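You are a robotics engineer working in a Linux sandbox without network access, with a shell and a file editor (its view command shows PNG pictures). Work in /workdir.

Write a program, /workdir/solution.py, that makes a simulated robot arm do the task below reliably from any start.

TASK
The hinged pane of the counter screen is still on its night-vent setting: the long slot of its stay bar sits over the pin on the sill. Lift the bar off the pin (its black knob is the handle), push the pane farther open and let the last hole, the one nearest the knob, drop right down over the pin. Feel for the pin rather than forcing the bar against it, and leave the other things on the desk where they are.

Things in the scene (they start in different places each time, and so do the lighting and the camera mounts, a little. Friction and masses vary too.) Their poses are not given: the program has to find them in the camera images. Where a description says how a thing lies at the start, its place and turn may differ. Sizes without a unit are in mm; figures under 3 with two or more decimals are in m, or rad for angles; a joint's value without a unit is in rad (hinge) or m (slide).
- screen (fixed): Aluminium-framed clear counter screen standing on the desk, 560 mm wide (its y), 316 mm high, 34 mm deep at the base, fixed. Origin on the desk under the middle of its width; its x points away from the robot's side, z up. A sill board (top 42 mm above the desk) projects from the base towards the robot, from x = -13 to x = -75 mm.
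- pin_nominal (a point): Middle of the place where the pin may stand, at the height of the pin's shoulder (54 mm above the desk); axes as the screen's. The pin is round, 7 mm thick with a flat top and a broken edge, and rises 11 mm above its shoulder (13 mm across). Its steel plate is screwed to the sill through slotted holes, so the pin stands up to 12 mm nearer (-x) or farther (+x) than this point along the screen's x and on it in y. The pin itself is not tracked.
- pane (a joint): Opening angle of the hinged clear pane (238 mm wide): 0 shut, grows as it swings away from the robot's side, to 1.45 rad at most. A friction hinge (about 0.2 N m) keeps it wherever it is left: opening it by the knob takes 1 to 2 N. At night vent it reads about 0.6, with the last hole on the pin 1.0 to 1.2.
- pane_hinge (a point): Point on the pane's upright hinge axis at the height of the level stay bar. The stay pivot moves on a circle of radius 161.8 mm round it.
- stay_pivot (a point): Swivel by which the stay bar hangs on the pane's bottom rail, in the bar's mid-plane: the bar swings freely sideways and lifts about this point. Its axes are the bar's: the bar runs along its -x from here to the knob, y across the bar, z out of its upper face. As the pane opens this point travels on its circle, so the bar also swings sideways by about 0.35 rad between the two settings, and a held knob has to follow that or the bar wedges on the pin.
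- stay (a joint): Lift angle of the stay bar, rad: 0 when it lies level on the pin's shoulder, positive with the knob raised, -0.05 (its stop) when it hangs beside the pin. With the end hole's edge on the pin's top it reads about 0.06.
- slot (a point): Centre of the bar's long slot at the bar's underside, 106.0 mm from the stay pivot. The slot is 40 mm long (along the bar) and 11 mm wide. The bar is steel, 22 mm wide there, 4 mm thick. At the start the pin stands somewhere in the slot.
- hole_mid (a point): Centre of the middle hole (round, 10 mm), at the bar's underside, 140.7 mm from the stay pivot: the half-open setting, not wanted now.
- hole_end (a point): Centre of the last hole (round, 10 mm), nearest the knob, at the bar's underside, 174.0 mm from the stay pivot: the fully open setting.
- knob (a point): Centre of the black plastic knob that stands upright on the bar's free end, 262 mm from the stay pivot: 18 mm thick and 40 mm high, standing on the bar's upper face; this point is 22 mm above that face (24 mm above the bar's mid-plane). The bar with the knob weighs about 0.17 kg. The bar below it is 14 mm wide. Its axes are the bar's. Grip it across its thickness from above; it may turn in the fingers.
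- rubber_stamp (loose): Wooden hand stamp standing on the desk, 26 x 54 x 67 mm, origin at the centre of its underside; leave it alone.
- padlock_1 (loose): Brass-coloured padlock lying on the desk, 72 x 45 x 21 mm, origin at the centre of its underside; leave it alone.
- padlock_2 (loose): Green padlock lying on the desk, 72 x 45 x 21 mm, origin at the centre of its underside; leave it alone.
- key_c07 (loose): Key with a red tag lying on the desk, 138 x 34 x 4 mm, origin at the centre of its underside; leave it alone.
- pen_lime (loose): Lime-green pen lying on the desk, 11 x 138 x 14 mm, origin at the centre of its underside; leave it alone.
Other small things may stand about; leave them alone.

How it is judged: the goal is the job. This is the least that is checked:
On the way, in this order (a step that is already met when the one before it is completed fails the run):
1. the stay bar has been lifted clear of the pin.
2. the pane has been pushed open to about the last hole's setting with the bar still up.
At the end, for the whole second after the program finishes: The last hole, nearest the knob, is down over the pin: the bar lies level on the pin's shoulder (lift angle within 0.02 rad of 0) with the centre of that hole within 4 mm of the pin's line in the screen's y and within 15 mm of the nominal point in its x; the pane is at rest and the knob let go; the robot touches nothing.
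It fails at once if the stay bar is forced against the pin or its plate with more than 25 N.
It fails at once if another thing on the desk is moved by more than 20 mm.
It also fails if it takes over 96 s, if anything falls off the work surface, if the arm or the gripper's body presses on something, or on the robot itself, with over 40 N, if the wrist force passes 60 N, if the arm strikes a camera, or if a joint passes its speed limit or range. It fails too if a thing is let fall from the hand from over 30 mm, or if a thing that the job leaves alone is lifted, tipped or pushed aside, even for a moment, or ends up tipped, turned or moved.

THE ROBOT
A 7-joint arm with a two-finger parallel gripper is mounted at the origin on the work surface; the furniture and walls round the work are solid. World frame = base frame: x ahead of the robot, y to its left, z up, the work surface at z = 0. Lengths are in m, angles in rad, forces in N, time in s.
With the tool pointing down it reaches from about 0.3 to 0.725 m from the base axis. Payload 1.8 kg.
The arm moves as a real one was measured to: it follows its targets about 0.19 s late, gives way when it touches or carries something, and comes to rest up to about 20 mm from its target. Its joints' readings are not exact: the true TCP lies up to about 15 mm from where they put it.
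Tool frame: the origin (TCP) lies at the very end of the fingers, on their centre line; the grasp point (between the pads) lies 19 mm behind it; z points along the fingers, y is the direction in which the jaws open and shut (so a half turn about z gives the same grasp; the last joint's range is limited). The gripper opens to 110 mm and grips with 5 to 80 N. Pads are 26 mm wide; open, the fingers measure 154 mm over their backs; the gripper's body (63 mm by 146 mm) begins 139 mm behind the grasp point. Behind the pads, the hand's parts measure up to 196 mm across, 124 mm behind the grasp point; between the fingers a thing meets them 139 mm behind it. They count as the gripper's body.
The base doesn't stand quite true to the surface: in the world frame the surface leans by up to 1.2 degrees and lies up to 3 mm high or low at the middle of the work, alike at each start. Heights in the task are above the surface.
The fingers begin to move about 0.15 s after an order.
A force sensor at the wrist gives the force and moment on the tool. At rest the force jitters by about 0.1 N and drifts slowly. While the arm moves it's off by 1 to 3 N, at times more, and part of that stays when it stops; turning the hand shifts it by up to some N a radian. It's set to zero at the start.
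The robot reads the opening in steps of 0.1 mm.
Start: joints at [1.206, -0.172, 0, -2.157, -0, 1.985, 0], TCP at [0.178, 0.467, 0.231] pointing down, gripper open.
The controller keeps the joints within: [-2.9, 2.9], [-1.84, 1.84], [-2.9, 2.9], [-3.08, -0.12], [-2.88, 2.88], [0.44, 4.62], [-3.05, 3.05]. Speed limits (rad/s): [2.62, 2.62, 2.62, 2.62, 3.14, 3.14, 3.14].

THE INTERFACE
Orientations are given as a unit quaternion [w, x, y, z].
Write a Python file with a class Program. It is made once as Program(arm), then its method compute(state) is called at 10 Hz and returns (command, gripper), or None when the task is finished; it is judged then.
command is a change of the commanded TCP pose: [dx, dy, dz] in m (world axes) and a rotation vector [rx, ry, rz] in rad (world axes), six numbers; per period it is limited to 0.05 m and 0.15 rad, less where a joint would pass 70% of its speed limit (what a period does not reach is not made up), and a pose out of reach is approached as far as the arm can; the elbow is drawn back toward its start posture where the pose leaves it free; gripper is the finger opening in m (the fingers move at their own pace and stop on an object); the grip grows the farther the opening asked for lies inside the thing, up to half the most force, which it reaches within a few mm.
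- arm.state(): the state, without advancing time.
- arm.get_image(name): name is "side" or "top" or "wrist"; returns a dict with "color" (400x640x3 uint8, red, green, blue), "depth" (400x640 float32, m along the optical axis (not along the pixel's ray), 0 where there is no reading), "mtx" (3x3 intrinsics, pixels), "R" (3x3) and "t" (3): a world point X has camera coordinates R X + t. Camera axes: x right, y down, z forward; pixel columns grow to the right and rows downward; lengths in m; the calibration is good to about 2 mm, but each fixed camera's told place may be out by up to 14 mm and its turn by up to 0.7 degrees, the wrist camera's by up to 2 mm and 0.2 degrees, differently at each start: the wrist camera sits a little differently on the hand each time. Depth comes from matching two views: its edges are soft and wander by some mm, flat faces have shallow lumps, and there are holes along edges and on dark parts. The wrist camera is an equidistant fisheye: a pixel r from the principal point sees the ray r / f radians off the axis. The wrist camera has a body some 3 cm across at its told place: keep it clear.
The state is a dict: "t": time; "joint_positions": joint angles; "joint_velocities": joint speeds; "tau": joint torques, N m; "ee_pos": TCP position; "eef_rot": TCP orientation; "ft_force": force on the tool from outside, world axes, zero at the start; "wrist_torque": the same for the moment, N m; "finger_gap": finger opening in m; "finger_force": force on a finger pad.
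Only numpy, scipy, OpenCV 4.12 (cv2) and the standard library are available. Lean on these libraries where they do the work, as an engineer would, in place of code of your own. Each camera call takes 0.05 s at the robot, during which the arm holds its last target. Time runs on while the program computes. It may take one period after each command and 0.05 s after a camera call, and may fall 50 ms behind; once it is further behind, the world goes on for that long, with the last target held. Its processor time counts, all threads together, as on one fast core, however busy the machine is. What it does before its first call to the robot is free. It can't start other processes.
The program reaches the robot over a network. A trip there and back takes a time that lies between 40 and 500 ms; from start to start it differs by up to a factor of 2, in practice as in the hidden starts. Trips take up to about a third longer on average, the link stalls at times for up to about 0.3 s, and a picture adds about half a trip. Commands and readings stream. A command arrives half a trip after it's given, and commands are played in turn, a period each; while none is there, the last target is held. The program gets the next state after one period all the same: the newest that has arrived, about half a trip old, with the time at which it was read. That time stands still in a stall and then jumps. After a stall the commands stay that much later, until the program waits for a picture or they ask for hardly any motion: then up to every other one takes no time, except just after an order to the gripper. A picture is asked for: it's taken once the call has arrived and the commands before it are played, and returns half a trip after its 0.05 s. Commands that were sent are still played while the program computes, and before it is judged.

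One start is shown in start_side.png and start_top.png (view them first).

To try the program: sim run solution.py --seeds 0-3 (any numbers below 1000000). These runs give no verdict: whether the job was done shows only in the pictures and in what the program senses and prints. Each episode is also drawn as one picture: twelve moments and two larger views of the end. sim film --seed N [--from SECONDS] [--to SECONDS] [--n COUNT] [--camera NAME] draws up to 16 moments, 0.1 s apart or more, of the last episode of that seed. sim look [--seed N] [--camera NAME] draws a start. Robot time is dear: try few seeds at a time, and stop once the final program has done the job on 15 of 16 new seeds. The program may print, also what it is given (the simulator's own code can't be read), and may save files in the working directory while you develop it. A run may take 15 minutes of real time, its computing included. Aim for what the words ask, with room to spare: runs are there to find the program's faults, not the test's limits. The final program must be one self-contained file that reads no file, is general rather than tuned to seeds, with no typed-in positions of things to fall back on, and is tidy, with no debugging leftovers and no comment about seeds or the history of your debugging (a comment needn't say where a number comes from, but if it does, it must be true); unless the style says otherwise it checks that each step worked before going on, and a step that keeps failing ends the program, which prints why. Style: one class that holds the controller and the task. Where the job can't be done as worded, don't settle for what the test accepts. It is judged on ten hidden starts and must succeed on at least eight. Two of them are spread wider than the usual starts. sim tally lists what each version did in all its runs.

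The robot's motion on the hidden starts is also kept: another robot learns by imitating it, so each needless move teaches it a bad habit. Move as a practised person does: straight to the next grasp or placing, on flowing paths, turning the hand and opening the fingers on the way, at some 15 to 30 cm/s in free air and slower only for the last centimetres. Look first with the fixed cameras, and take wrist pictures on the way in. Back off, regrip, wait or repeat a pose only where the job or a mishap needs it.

View /workdir/start_side.png

View /workdir/start_top.png

```bash
cd /workdir; ls -la; sim --help; sim run --help; sim look --help; sim film --help; nproc; python3 -V
```

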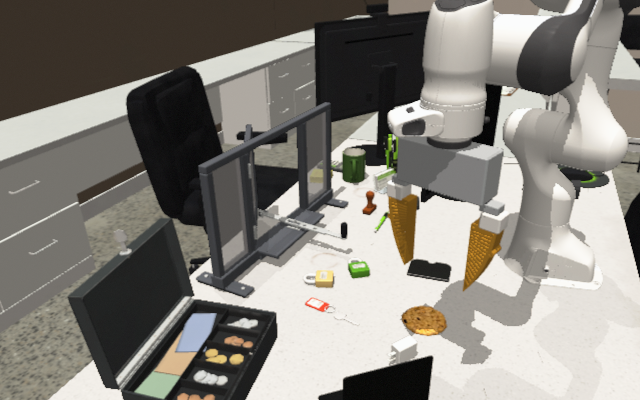

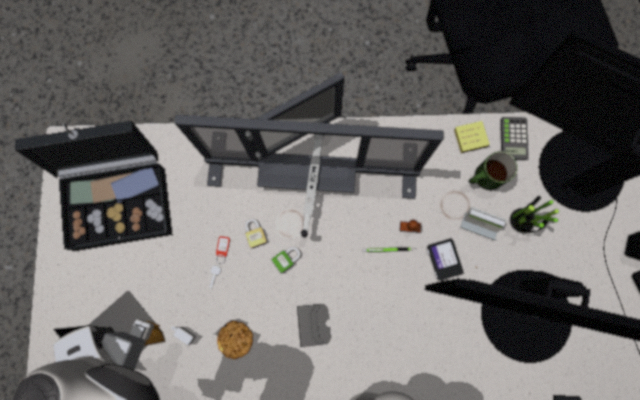

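```text
total 744
drwxr-xr-x  3 agent agent   4096 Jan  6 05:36 .
drwxr-xr-x 23 root  root    4096 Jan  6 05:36 ..
drwxr-xr-x  2 agent agent   4096 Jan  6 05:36 pics
-rw-r--r--  1 agent agent 339715 Jan  1  1970 start_side.png
-rw-r--r--  1 agent agent 409175 Jan  1  1970 start_top.png
usage: sim [-h] {run,look,film,tally} ...

positional arguments:
  {run,look,film,tally}

options:
  -h, --help            show this help message and exit
usage: sim run [-h] [--seeds SEEDS] [--film] program

positional arguments:
  program

options:
  -h, --help     show this help message and exit
  --seeds SEEDS
  --film
usage: sim look [-h] [--seed SEED] [--camera CAMERA]

options:
  -h, --help       show this help message and exit
  --seed SEED
  --camera CAMERA
usage: sim film [-h] [--seed SEED] [--from START] [--to STOP] [--n N]
                [--camera CAMERA]

options:
  -h, --help       show this help message and exit
  --seed SEED
  --from START
  --to STOP
  --n N
  --camera CAMERA
4
Python 3.13.15
```

```bash
cd /workdir; mkdir -p dev; cat > dev/cap.py <<'E'
import numpy as np, pickle, time, os
class Program:
    def __init__(s, arm):
        s.arm=arm
    def compute(s, st):
        d={'st':st}
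        for n in ('top','side','wrist'):
            d[n]=s.arm.get_image(n); print(n, s.arm.state()['t'])
        k=len([f for f in os.listdir('/workdir/dev') if f.startswith('cap_')])
        pickle.dump(d,open('/workdir/dev/cap_%d_%d.pkl'%(k,os.getpid()),'wb'))
        print(st)
        for n in ('top','side','wrist'):
            print(n, {k:v for k,v in d[n].items() if k not in('color','depth')})
        return None
E
sim run dev/cap.py --seeds 0-3; ls dev pics; python3 -c "import matplotlib; print(matplotlib.__version__)"; pip list 2>/dev/null
```

```text
seed 0: ran (2.8 s)
  peaks (forces smoothed over 0.04 s; joint_speed as a share of its limit): {'wrist_N': 0.05, 'joint_speed': 0.0}
  printed:
    top 0.35
    side 0.85
    wrist 1.35
    {'t': 0.0, 'joint_positions': array([ 1.20599212e+00, -1.73011104e-01, -5.41387464e-05, -2.16147662e+00,
           -8.59316123e-08,  1.98531723e+00,  1.49322192e-05]), 'joint_velocities': array([-0.00241281, -0.00095677, -0.0020114 , -0.00063615,  0.00083906,
            0.00383059,  0.00049298]), 'tau': array([  0.22584862, -27.29768286,   0.18861434,  25.5812062 ,
             0.75553861,   2.74818732,   0.07077565]), 'ee_pos': array([0.17777456, 0.46543127, 0.22955509]), 'eef_rot': array([ 0.00088889,  0.82365853,  0.5670839 , -0.00129917]), 'ft_force': array([0., 0., 0.]), 'wrist_torque': array([-0.00147841, -0.00095629, -0.00222376]), 'finger_force': 0.0, 'finger_gap': 0.11046399999999999}
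    top {'mtx': array([[531.09751911,   0.        , 325.20569281],
           [  0.        , 531.09751911, 192.10769405],
           [  0.        ,   0.        ,   1.        ]]), 'R': array([[-0.00313536, -0.99997983,  0.00552315],
           [-0.98137409,  0.00201602, -0.19209591],
           [ 0.1920809 , -0.00602257, -0.98136061]]), 't': array([0.11857589, 0.55684866, 1.28940915])}
    side {'mtx': array([[491.95834298,   0.        , 318.10347422],
           [  0.        , 491.95834298, 208.80221692],
           [  0.        ,   0.        ,   1.        ]]), 'R': array([[-0.91908297, -0.39370525, -0.01681262],
           [-0.16140432,  0.41502525, -0.89537852],
           [ 0.35949289, -0.82021352, -0.44498837]]), 't': array([0.52270266, 0.10750733, 1.24765107])}
    wrist {'mtx': array([[343.19439676,   0.        , 320.00166913],
           [  0.        , 343.19439676, 198.76951864],
           [  0.        ,   0.        ,   1.        ]]), 'R': array([[ 9.34492352e-01, -3.55982732e-01, -5.82747300e-04],
           [-3.45669171e-01, -9.07806931e-01,  2.37485579e-01],
           [-8.50697873e-02, -2.21727020e-01, -9.71390889e-01]]), 't': array([0.00572353, 0.45407399, 0.57424449])}
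seed 1: ran (3.73 s)
  peaks (forces smoothed over 0.04 s; joint_speed as a share of its limit): {'wrist_N': 0.05, 'joint_speed': 0.0}
  printed:
    top 0.5583
    side 1.3667
    wrist 2.175
    {'t': 0.0, 'joint_positions': array([ 1.20600162e+00, -1.73002399e-01, -6.73853963e-05, -2.16148607e+00,
            2.59730782e-06,  1.98534235e+00, -3.84246898e-06]), 'joint_velocities': array([-0.00208725, -0.00012998,  0.0022361 ,  0.00128982,  0.00111852,
            0.00214071,  0.0011308 ]), 'tau': array([  0.23424908, -27.23517547,   0.21866392,  25.65561427,
             0.81121941,   2.77219454,   0.06979695]), 'ee_pos': array([0.17777664, 0.46543455, 0.22954847]), 'eef_rot': array([ 0.00088495,  0.82365452,  0.56708973, -0.00129765]), 'ft_force': array([0., 0., 0.]), 'wrist_torque': array([ 0.00219443, -0.00502076,  0.00148544]), 'finger_force': 0.0, 'finger_gap': 0.11046399999999999}
    top {'mtx': array([[531.09751911,   0.        , 325.20569281],
           [  0.        , 531.09751911, 192.10769405],
           [  0.        ,   0.        ,   1.        ]]), 'R': array([[-0.01879043, -0.99982133,  0.002058  ],
           [-0.98549456,  0.01817387, -0.16873112],
           [ 0.16866357, -0.00519868, -0.98565997]]), 't': array([0.12011587, 0.51244112, 1.29311178])}
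    side {'mtx': array([[491.95834298,   0.        , 318.10347422],
           [  0.        , 491.95834298, 208.80221692],
           [  0.        ,   0.        ,   1.        ]]), 'R': array([[-0.9270088 , -0.37486951, -0.01129284],
           [-0.16263171,  0.42893737, -0.88857395],
           [ 0.3379432 , -0.8218793 , -0.45859438]]), 't': array([0.51529656, 0.10923748, 1.26837753])}
    wrist {'mtx': array([[343.19439676,   0.        , 320.00166913],
           [  0.        , 343.19439676, 198.76951864],
           [  0.        ,   0.        ,   1.        ]]), 'R': array([[ 9.34492409e-01, -3.55982581e-01, -5.82579872e-04],
           [-3.45669068e-01, -9.07806989e-01,  2.37485509e-01],
           [-8.50695743e-02, -2.21727025e-01, -9.71390907e-01]]), 't': array([0.00572475, 0.45407436, 0.57424378])}
seed 2: ran (3.72 s)
  peaks (forces smoothed over 0.04 s; joint_speed as a share of its limit): {'wrist_N': 0.05, 'joint_speed': 0.0}
  printed:
    top 0.55
    side 1.3583
    wrist 2.1667
    {'t': 0.0, 'joint_positions': array([ 1.20601441e+00, -1.73002074e-01, -6.12762773e-05, -2.16147750e+00,
           -7.73694747e-06,  1.98534997e+00,  2.48778342e-06]), 'joint_velocities': array([ 0.0012013 ,  0.00075829,  0.00116656, -0.00225919,  0.00084369,
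            0.00100475,  0.00044262]), 'tau': array([ 2.24720963e-01, -2.72925502e+01,  1.25241666e-01,  2.55805244e+01,
            7.72663176e-01,  2.75242960e+00,  3.16400800e-03]), 'ee_pos': array([0.17777297, 0.46544269, 0.22955301]), 'eef_rot': array([ 0.00088479,  0.82364981,  0.56709659, -0.00128813]), 'ft_force': array([0., 0., 0.]), 'wrist_torque': array([ 0.00055266,  0.00288326, -0.00157033]), 'finger_force': 0.0, 'finger_gap': 0.11046399999999999}
    top {'mtx': array([[531.09751911,   0.        , 325.20569281],
           [  0.        , 531.09751911, 192.10769405],
           [  0.        ,   0.        ,   1.        ]]), 'R': array([[-3.01705336e-02, -9.99522526e-01, -6.66772956e-03],
           [-9.81046497e-01,  3.08889460e-02, -1.91294654e-01],
           [ 1.91409275e-01,  7.69890945e-04, -9.81510009e-01]]), 't': array([0.12408424, 0.54099537, 1.31863495])}
    side {'mtx': array([[491.95834298,   0.        , 318.10347422],
           [  0.        , 491.95834298, 208.80221692],
           [  0.        ,   0.        ,   1.        ]]), 'R': array([[-0.91675633, -0.39782567, -0.0359524 ],
           [-0.15137916,  0.42930658, -0.89038206],
           [ 0.36965143, -0.81082094, -0.45379204]]), 't': array([0.56531968, 0.10740092, 1.24545107])}
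    wrist {'mtx': array([[343.19439676,   0.        , 320.00166913],
           [  0.        , 343.19439676, 198.76951864],
           [  0.        ,   0.        ,   1.        ]]), 'R': array([[ 9.34492357e-01, -3.55982718e-01, -5.82769383e-04],
           [-3.45669162e-01, -9.07806962e-01,  2.37485474e-01],
           [-8.50697665e-02, -2.21726915e-01, -9.71390915e-01]]), 't': array([0.00572793, 0.45407529, 0.57424226])}
seed 3: ran (3.19 s)
  peaks (forces smoothed over 0.04 s; joint_speed as a share of its limit): {'wrist_N': 0.05, 'joint_speed': 0.0}
  printed:
    top 0.4333
    side 1.0667
    wrist 1.7
    {'t': 0.0, 'joint_positions': array([ 1.20600520e+00, -1.73003783e-01, -7.07634283e-05, -2.16147858e+00,
            1.53814235e-05,  1.98533735e+00,  5.48296411e-06]), 'joint_velocities': array([ 3.92045230e-05,  1.19767610e-03, -6.06968347e-04, -1.74083880e-03,
           -2.34903272e-04, -9.03775617e-04,  1.52293697e-04]), 'tau': array([  0.28818227, -27.26585735,   0.15787609,  25.52343933,
             0.7710381 ,   2.78871047,   0.08284251]), 'ee_pos': array([0.17777366, 0.46543741, 0.22955226]), 'eef_rot': array([ 0.0008788 ,  0.82365857,  0.56708386, -0.00129953]), 'ft_force': array([0., 0., 0.]), 'wrist_torque': array([-0.00146049, -0.00203035, -0.00310475]), 'finger_force': 0.0, 'finger_gap': 0.11046399999999999}
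    top {'mtx': array([[531.09751911,   0.        , 325.20569281],
           [  0.        , 531.09751911, 192.10769405],
           [  0.        ,   0.        ,   1.        ]]), 'R': array([[-0.01204017, -0.99992186,  0.00336154],
           [-0.9844123 ,  0.01126337, -0.17551512],
           [ 0.17546355, -0.00542237, -0.984471  ]]), 't': array([0.10522731, 0.53495703, 1.31887861])}
    side {'mtx': array([[491.95834298,   0.        , 318.10347422],
           [  0.        , 491.95834298, 208.80221692],
           [  0.        ,   0.        ,   1.        ]]), 'R': array([[-0.90502028, -0.42492068,  0.01951161],
           [-0.20748895,  0.40094923, -0.8922937 ],
           [ 0.37133088, -0.81159234, -0.45103354]]), 't': array([0.53618281, 0.1388798 , 1.25381268])}
    wrist {'mtx': array([[343.19439676,   0.        , 320.00166913],
           [  0.        , 343.19439676, 198.76951864],
           [  0.        ,   0.        ,   1.        ]]), 'R': array([[ 9.34492479e-01, -3.55982397e-01, -5.82685794e-04],
           [-3.45668854e-01, -9.07807034e-01,  2.37485646e-01],
           [-8.50696757e-02, -2.21727134e-01, -9.71390873e-01]]), 't': array([0.00572476, 0.4540746 , 0.57424429])}
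4 run
dev:
cap.py
cap_0_880.pkl
cap_1_882.pkl
cap_2_878.pkl
cap_3_879.pkl

pics:
Traceback (most recent call last):
  File "<string>", line 1, in <module>
    import matplotlib; print(matplotlib.__version__)
    ^^^^^^^^^^^^^^^^^
ModuleNotFoundError: No module named 'matplotlib'
```

```bash
cd /workdir; cat > dev/v1.py <<'E'
import pickle,glob,cv2,numpy as np
fs=sorted(glob.glob('dev/cap_*.pkl'))
rows=[];rows2=[]
for f in fs:
    d=pickle.load(open(f,'rb'))
    c=d['top']['color'][40:280,150:470,::-1]; z=d['top']['depth']
    K,R,t=d['top']['mtx'],d['top']['R'],d['top']['t']
    v,u=np.mgrid[:400,:640]
    P=(np.stack([(u-K[0,2])/K[0,0]*z,(v-K[1,2])/K[1,1]*z,z],-1)-t)@R
    h=cv2.applyColorMap(np.clip((P[...,2]+.02)/.16*255,0,255).astype(np.uint8),cv2.COLORMAP_TURBO); h[z==0]=0
    rows.append(cv2.resize(np.hstack([c,h[40:280,150:470]]),None,fx=1.5,fy=1.5,interpolation=cv2.INTER_NEAREST))
    print(-R.T@t, -d['side']['R'].T@d['side']['t'],-d['wrist']['R'].T@d['wrist']['t'])
cv2.imwrite('dev/a.png',np.vstack([np.hstack(rows[:2]),np.hstack(rows[2:])]))
d=pickle.load(open(fs[0],'rb'))
z=d['wrist']['depth']
h=cv2.applyColorMap(np.clip(z/.6*255,0,255).astype(np.uint8),cv2.COLORMAP_TURBO); h[z==0]=0
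z=d['side']['depth']
h2=cv2.applyColorMap(np.clip((z-.6)/1.0*255,0,255).astype(np.uint8),cv2.COLORMAP_TURBO); h2[z==0]=0
cv2.imwrite('dev/b.png',np.vstack([np.hstack([d['wrist']['color'][...,::-1],h]),np.hstack([d['side']['color'][...,::-1],h2])]))
E
python3 dev/v1.py
```

View /workdir/dev/a.png

View /workdir/dev/b.png

```text
[0.29917775 0.12521643 1.3716888 ] [0.04923758 1.1845128  0.66023797] [0.20046164 0.54157452 0.44998318]
[0.29647011 0.10634512 1.39193707] [0.04849298 1.18973618 0.67897134] [0.20046047 0.54157557 0.44998279]
[0.28916412 0.11750385 1.36078608] [0.06681036 1.18876617 0.68455554] [0.2004604  0.54157515 0.44998244]
[0.28208634 0.10629902 1.39857028] [0.07413588 1.18862856 0.68112824] [0.20045777 0.54157672 0.44998076]
```

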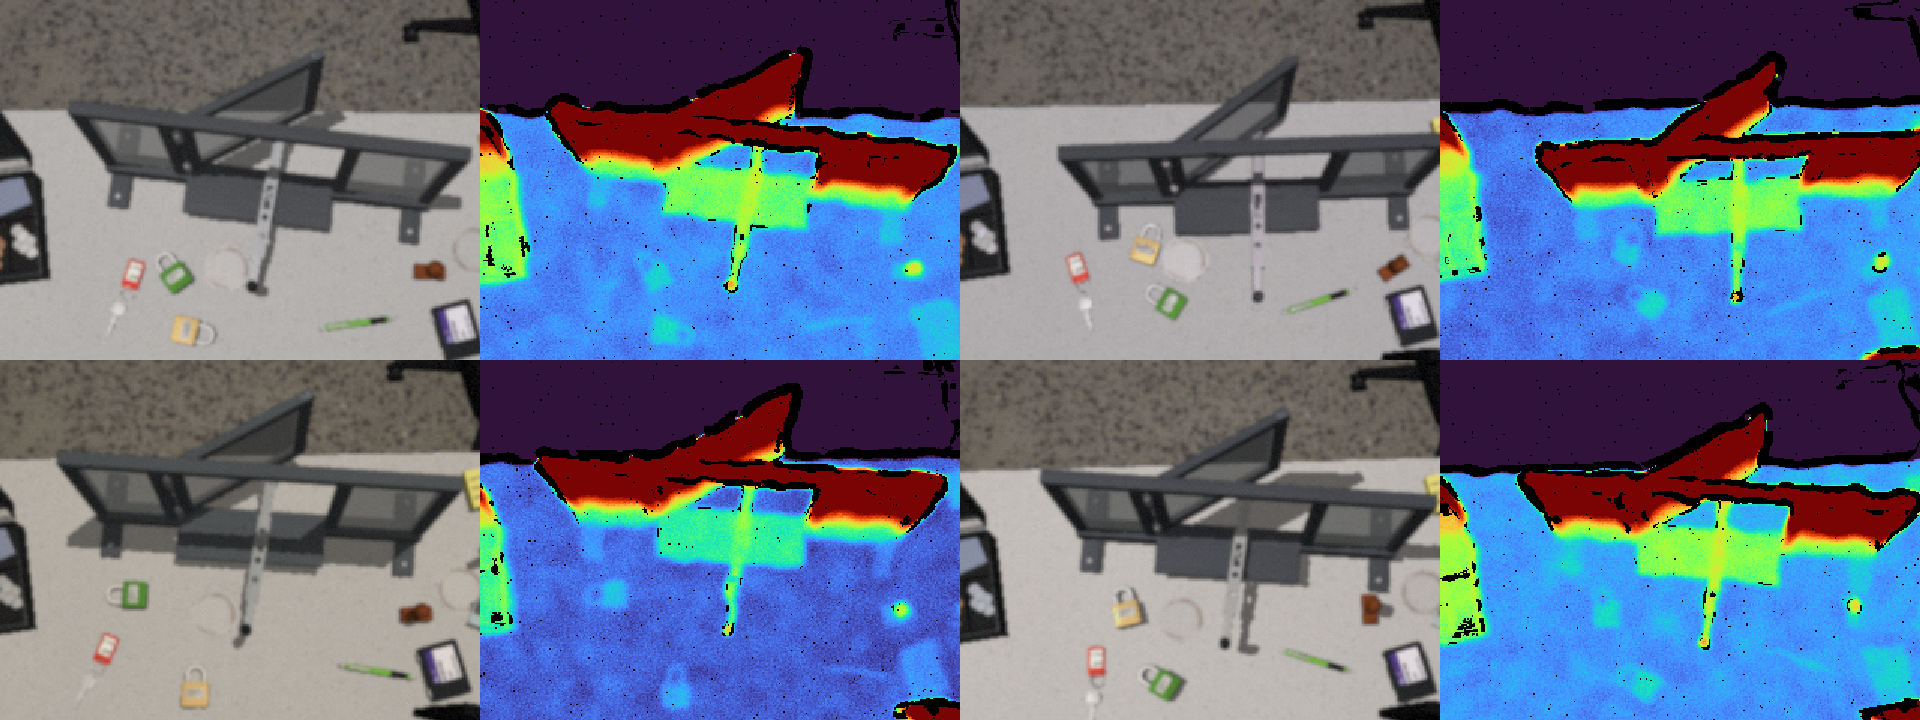

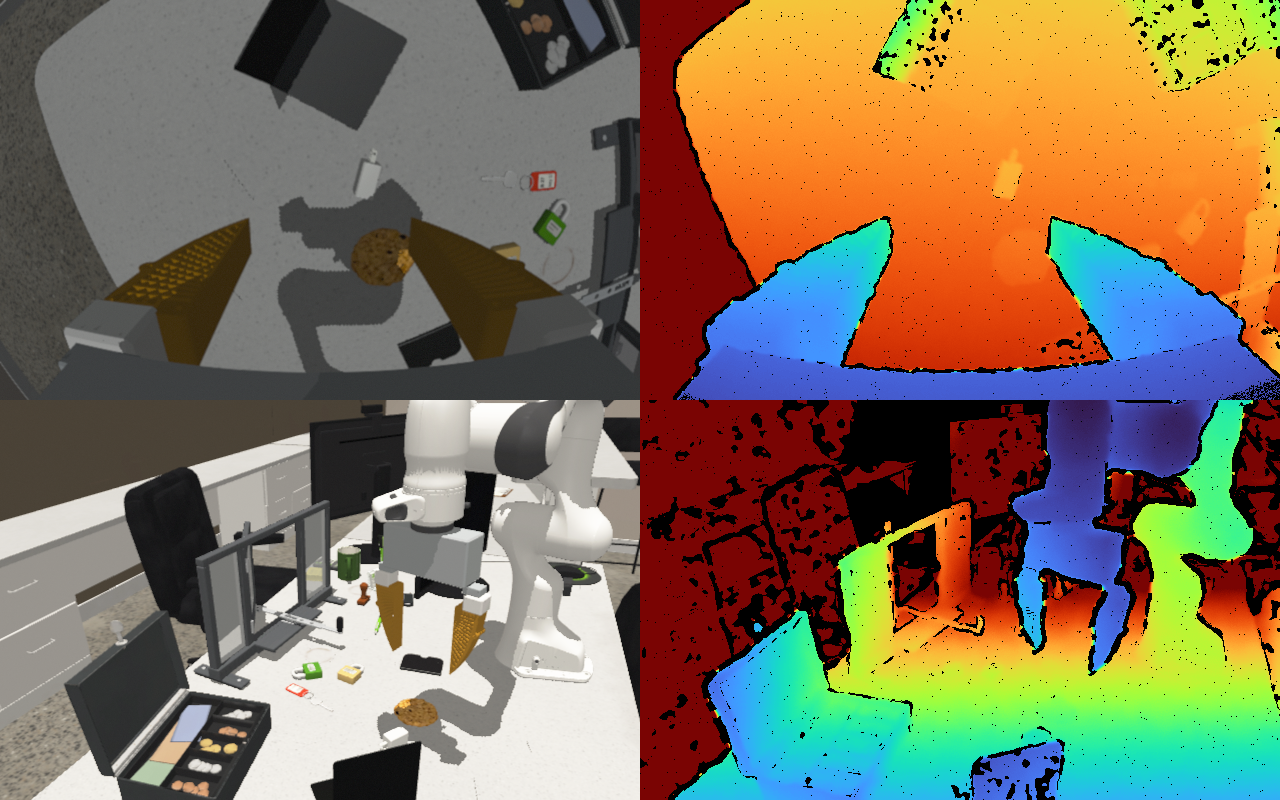

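```bash
cd /workdir; cat > dev/v2.py <<'E'
import pickle,glob,cv2,numpy as np
from scipy.spatial.transform import Rotation as Ro
fs=sorted(glob.glob('dev/cap_*.pkl'))
ims=[]
for f in fs:
    d=pickle.load(open(f,'rb'))
    z=d['top']['depth']
    K,R,t=d['top']['mtx'],d['top']['R'],d['top']['t']
    v,u=np.mgrid[:400,:640]
    P=((np.stack([(u-K[0,2])/K[0,0]*z,(v-K[1,2])/K[1,1]*z,z],-1)-t)@R)[z>0]
    m=(abs(P[:,2])<.04)&(P[:,0]>.2)&(P[:,0]<.7)&(abs(P[:,1])<.6)
    for tol in(.02,.01,.005,.004):
        A=np.c_[P[m,:2],np.ones(m.sum())]; c=np.linalg.lstsq(A,P[m,2],rcond=None)[0]
        h=P[:,2]-P[:,:2]@c[:2]-c[2]; m=(abs(h)<tol)&(P[:,0]>.2)&(P[:,0]<.7)&(abs(P[:,1])<.6)
    print(c,h[m].std())
    im=np.zeros((500,800,3),np.uint8)
    o=np.argsort(h); Q=P[o];hh=h[o]
    col=cv2.applyColorMap(np.clip(np.where(hh<.12,hh/.12*180,180+(hh-.25)/.08*75).clip(0)*1,0,255).astype(np.uint8)[:,None],cv2.COLORMAP_TURBO)[:,0]
    for p,cc,h1 in zip(Q,col,hh):
        if h1>.015 and not .12<h1<.27: cv2.circle(im,(int((.5-p[1])*1000),int((.85-p[0])*1000)),1,tuple(map(int,cc)),-1)
    for x in np.arange(.4,.85,.1): cv2.putText(im,'%.1f'%x,(0,int((.85-x)*1000)),0,.4,(255,255,255))
    ims.append(im)
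    st=d['st']; Rt=Ro.from_quat(st['eef_rot'],scalar_first=True).as_matrix()
    w=d['wrist']; print(Rt.T@(-w['R'].T@w['t']-st['ee_pos']), '\n',(w['R']@Rt).round(4))
cv2.imwrite('dev/a.png',np.vstack([np.hstack(ims[:2]),np.hstack(ims[2:])]))
E
python3 dev/v2.py
```

View /workdir/dev/a.png

```text
[ 0.00581066 -0.00404731  0.00670771] 0.00215509177534703
[ 0.07853175 -0.00597866 -0.22067637] 
 [[ 9.000e-04  1.000e+00  6.000e-04]
 [-9.721e-01  1.000e-03 -2.344e-01]
 [-2.344e-01 -3.000e-04  9.721e-01]]
[ 0.00878096 -0.0138106   0.00535536] 0.002147375330387267
[ 0.07852929 -0.00598086 -0.22067785] 
 [[ 9.000e-04  1.000e+00  6.000e-04]
 [-9.721e-01  1.000e-03 -2.344e-01]
 [-2.344e-01 -3.000e-04  9.721e-01]]
[ 0.0081423   0.00367797 -0.00577192] 0.0021419225621294767
[ 0.07852971 -0.00598076 -0.22068166] 
 [[ 9.000e-04  1.000e+00  6.000e-04]
 [-9.721e-01  1.000e-03 -2.344e-01]
 [-2.344e-01 -3.000e-04  9.721e-01]]
[ 0.0133824 -0.0024443  0.0067358] 0.002160171673254696
[ 0.07852755 -0.0059738  -0.22067424] 
 [[ 9.000e-04  1.000e+00  6.000e-04]
 [-9.721e-01  1.000e-03 -2.344e-01]
 [-2.344e-01 -4.000e-04  9.721e-01]]
```

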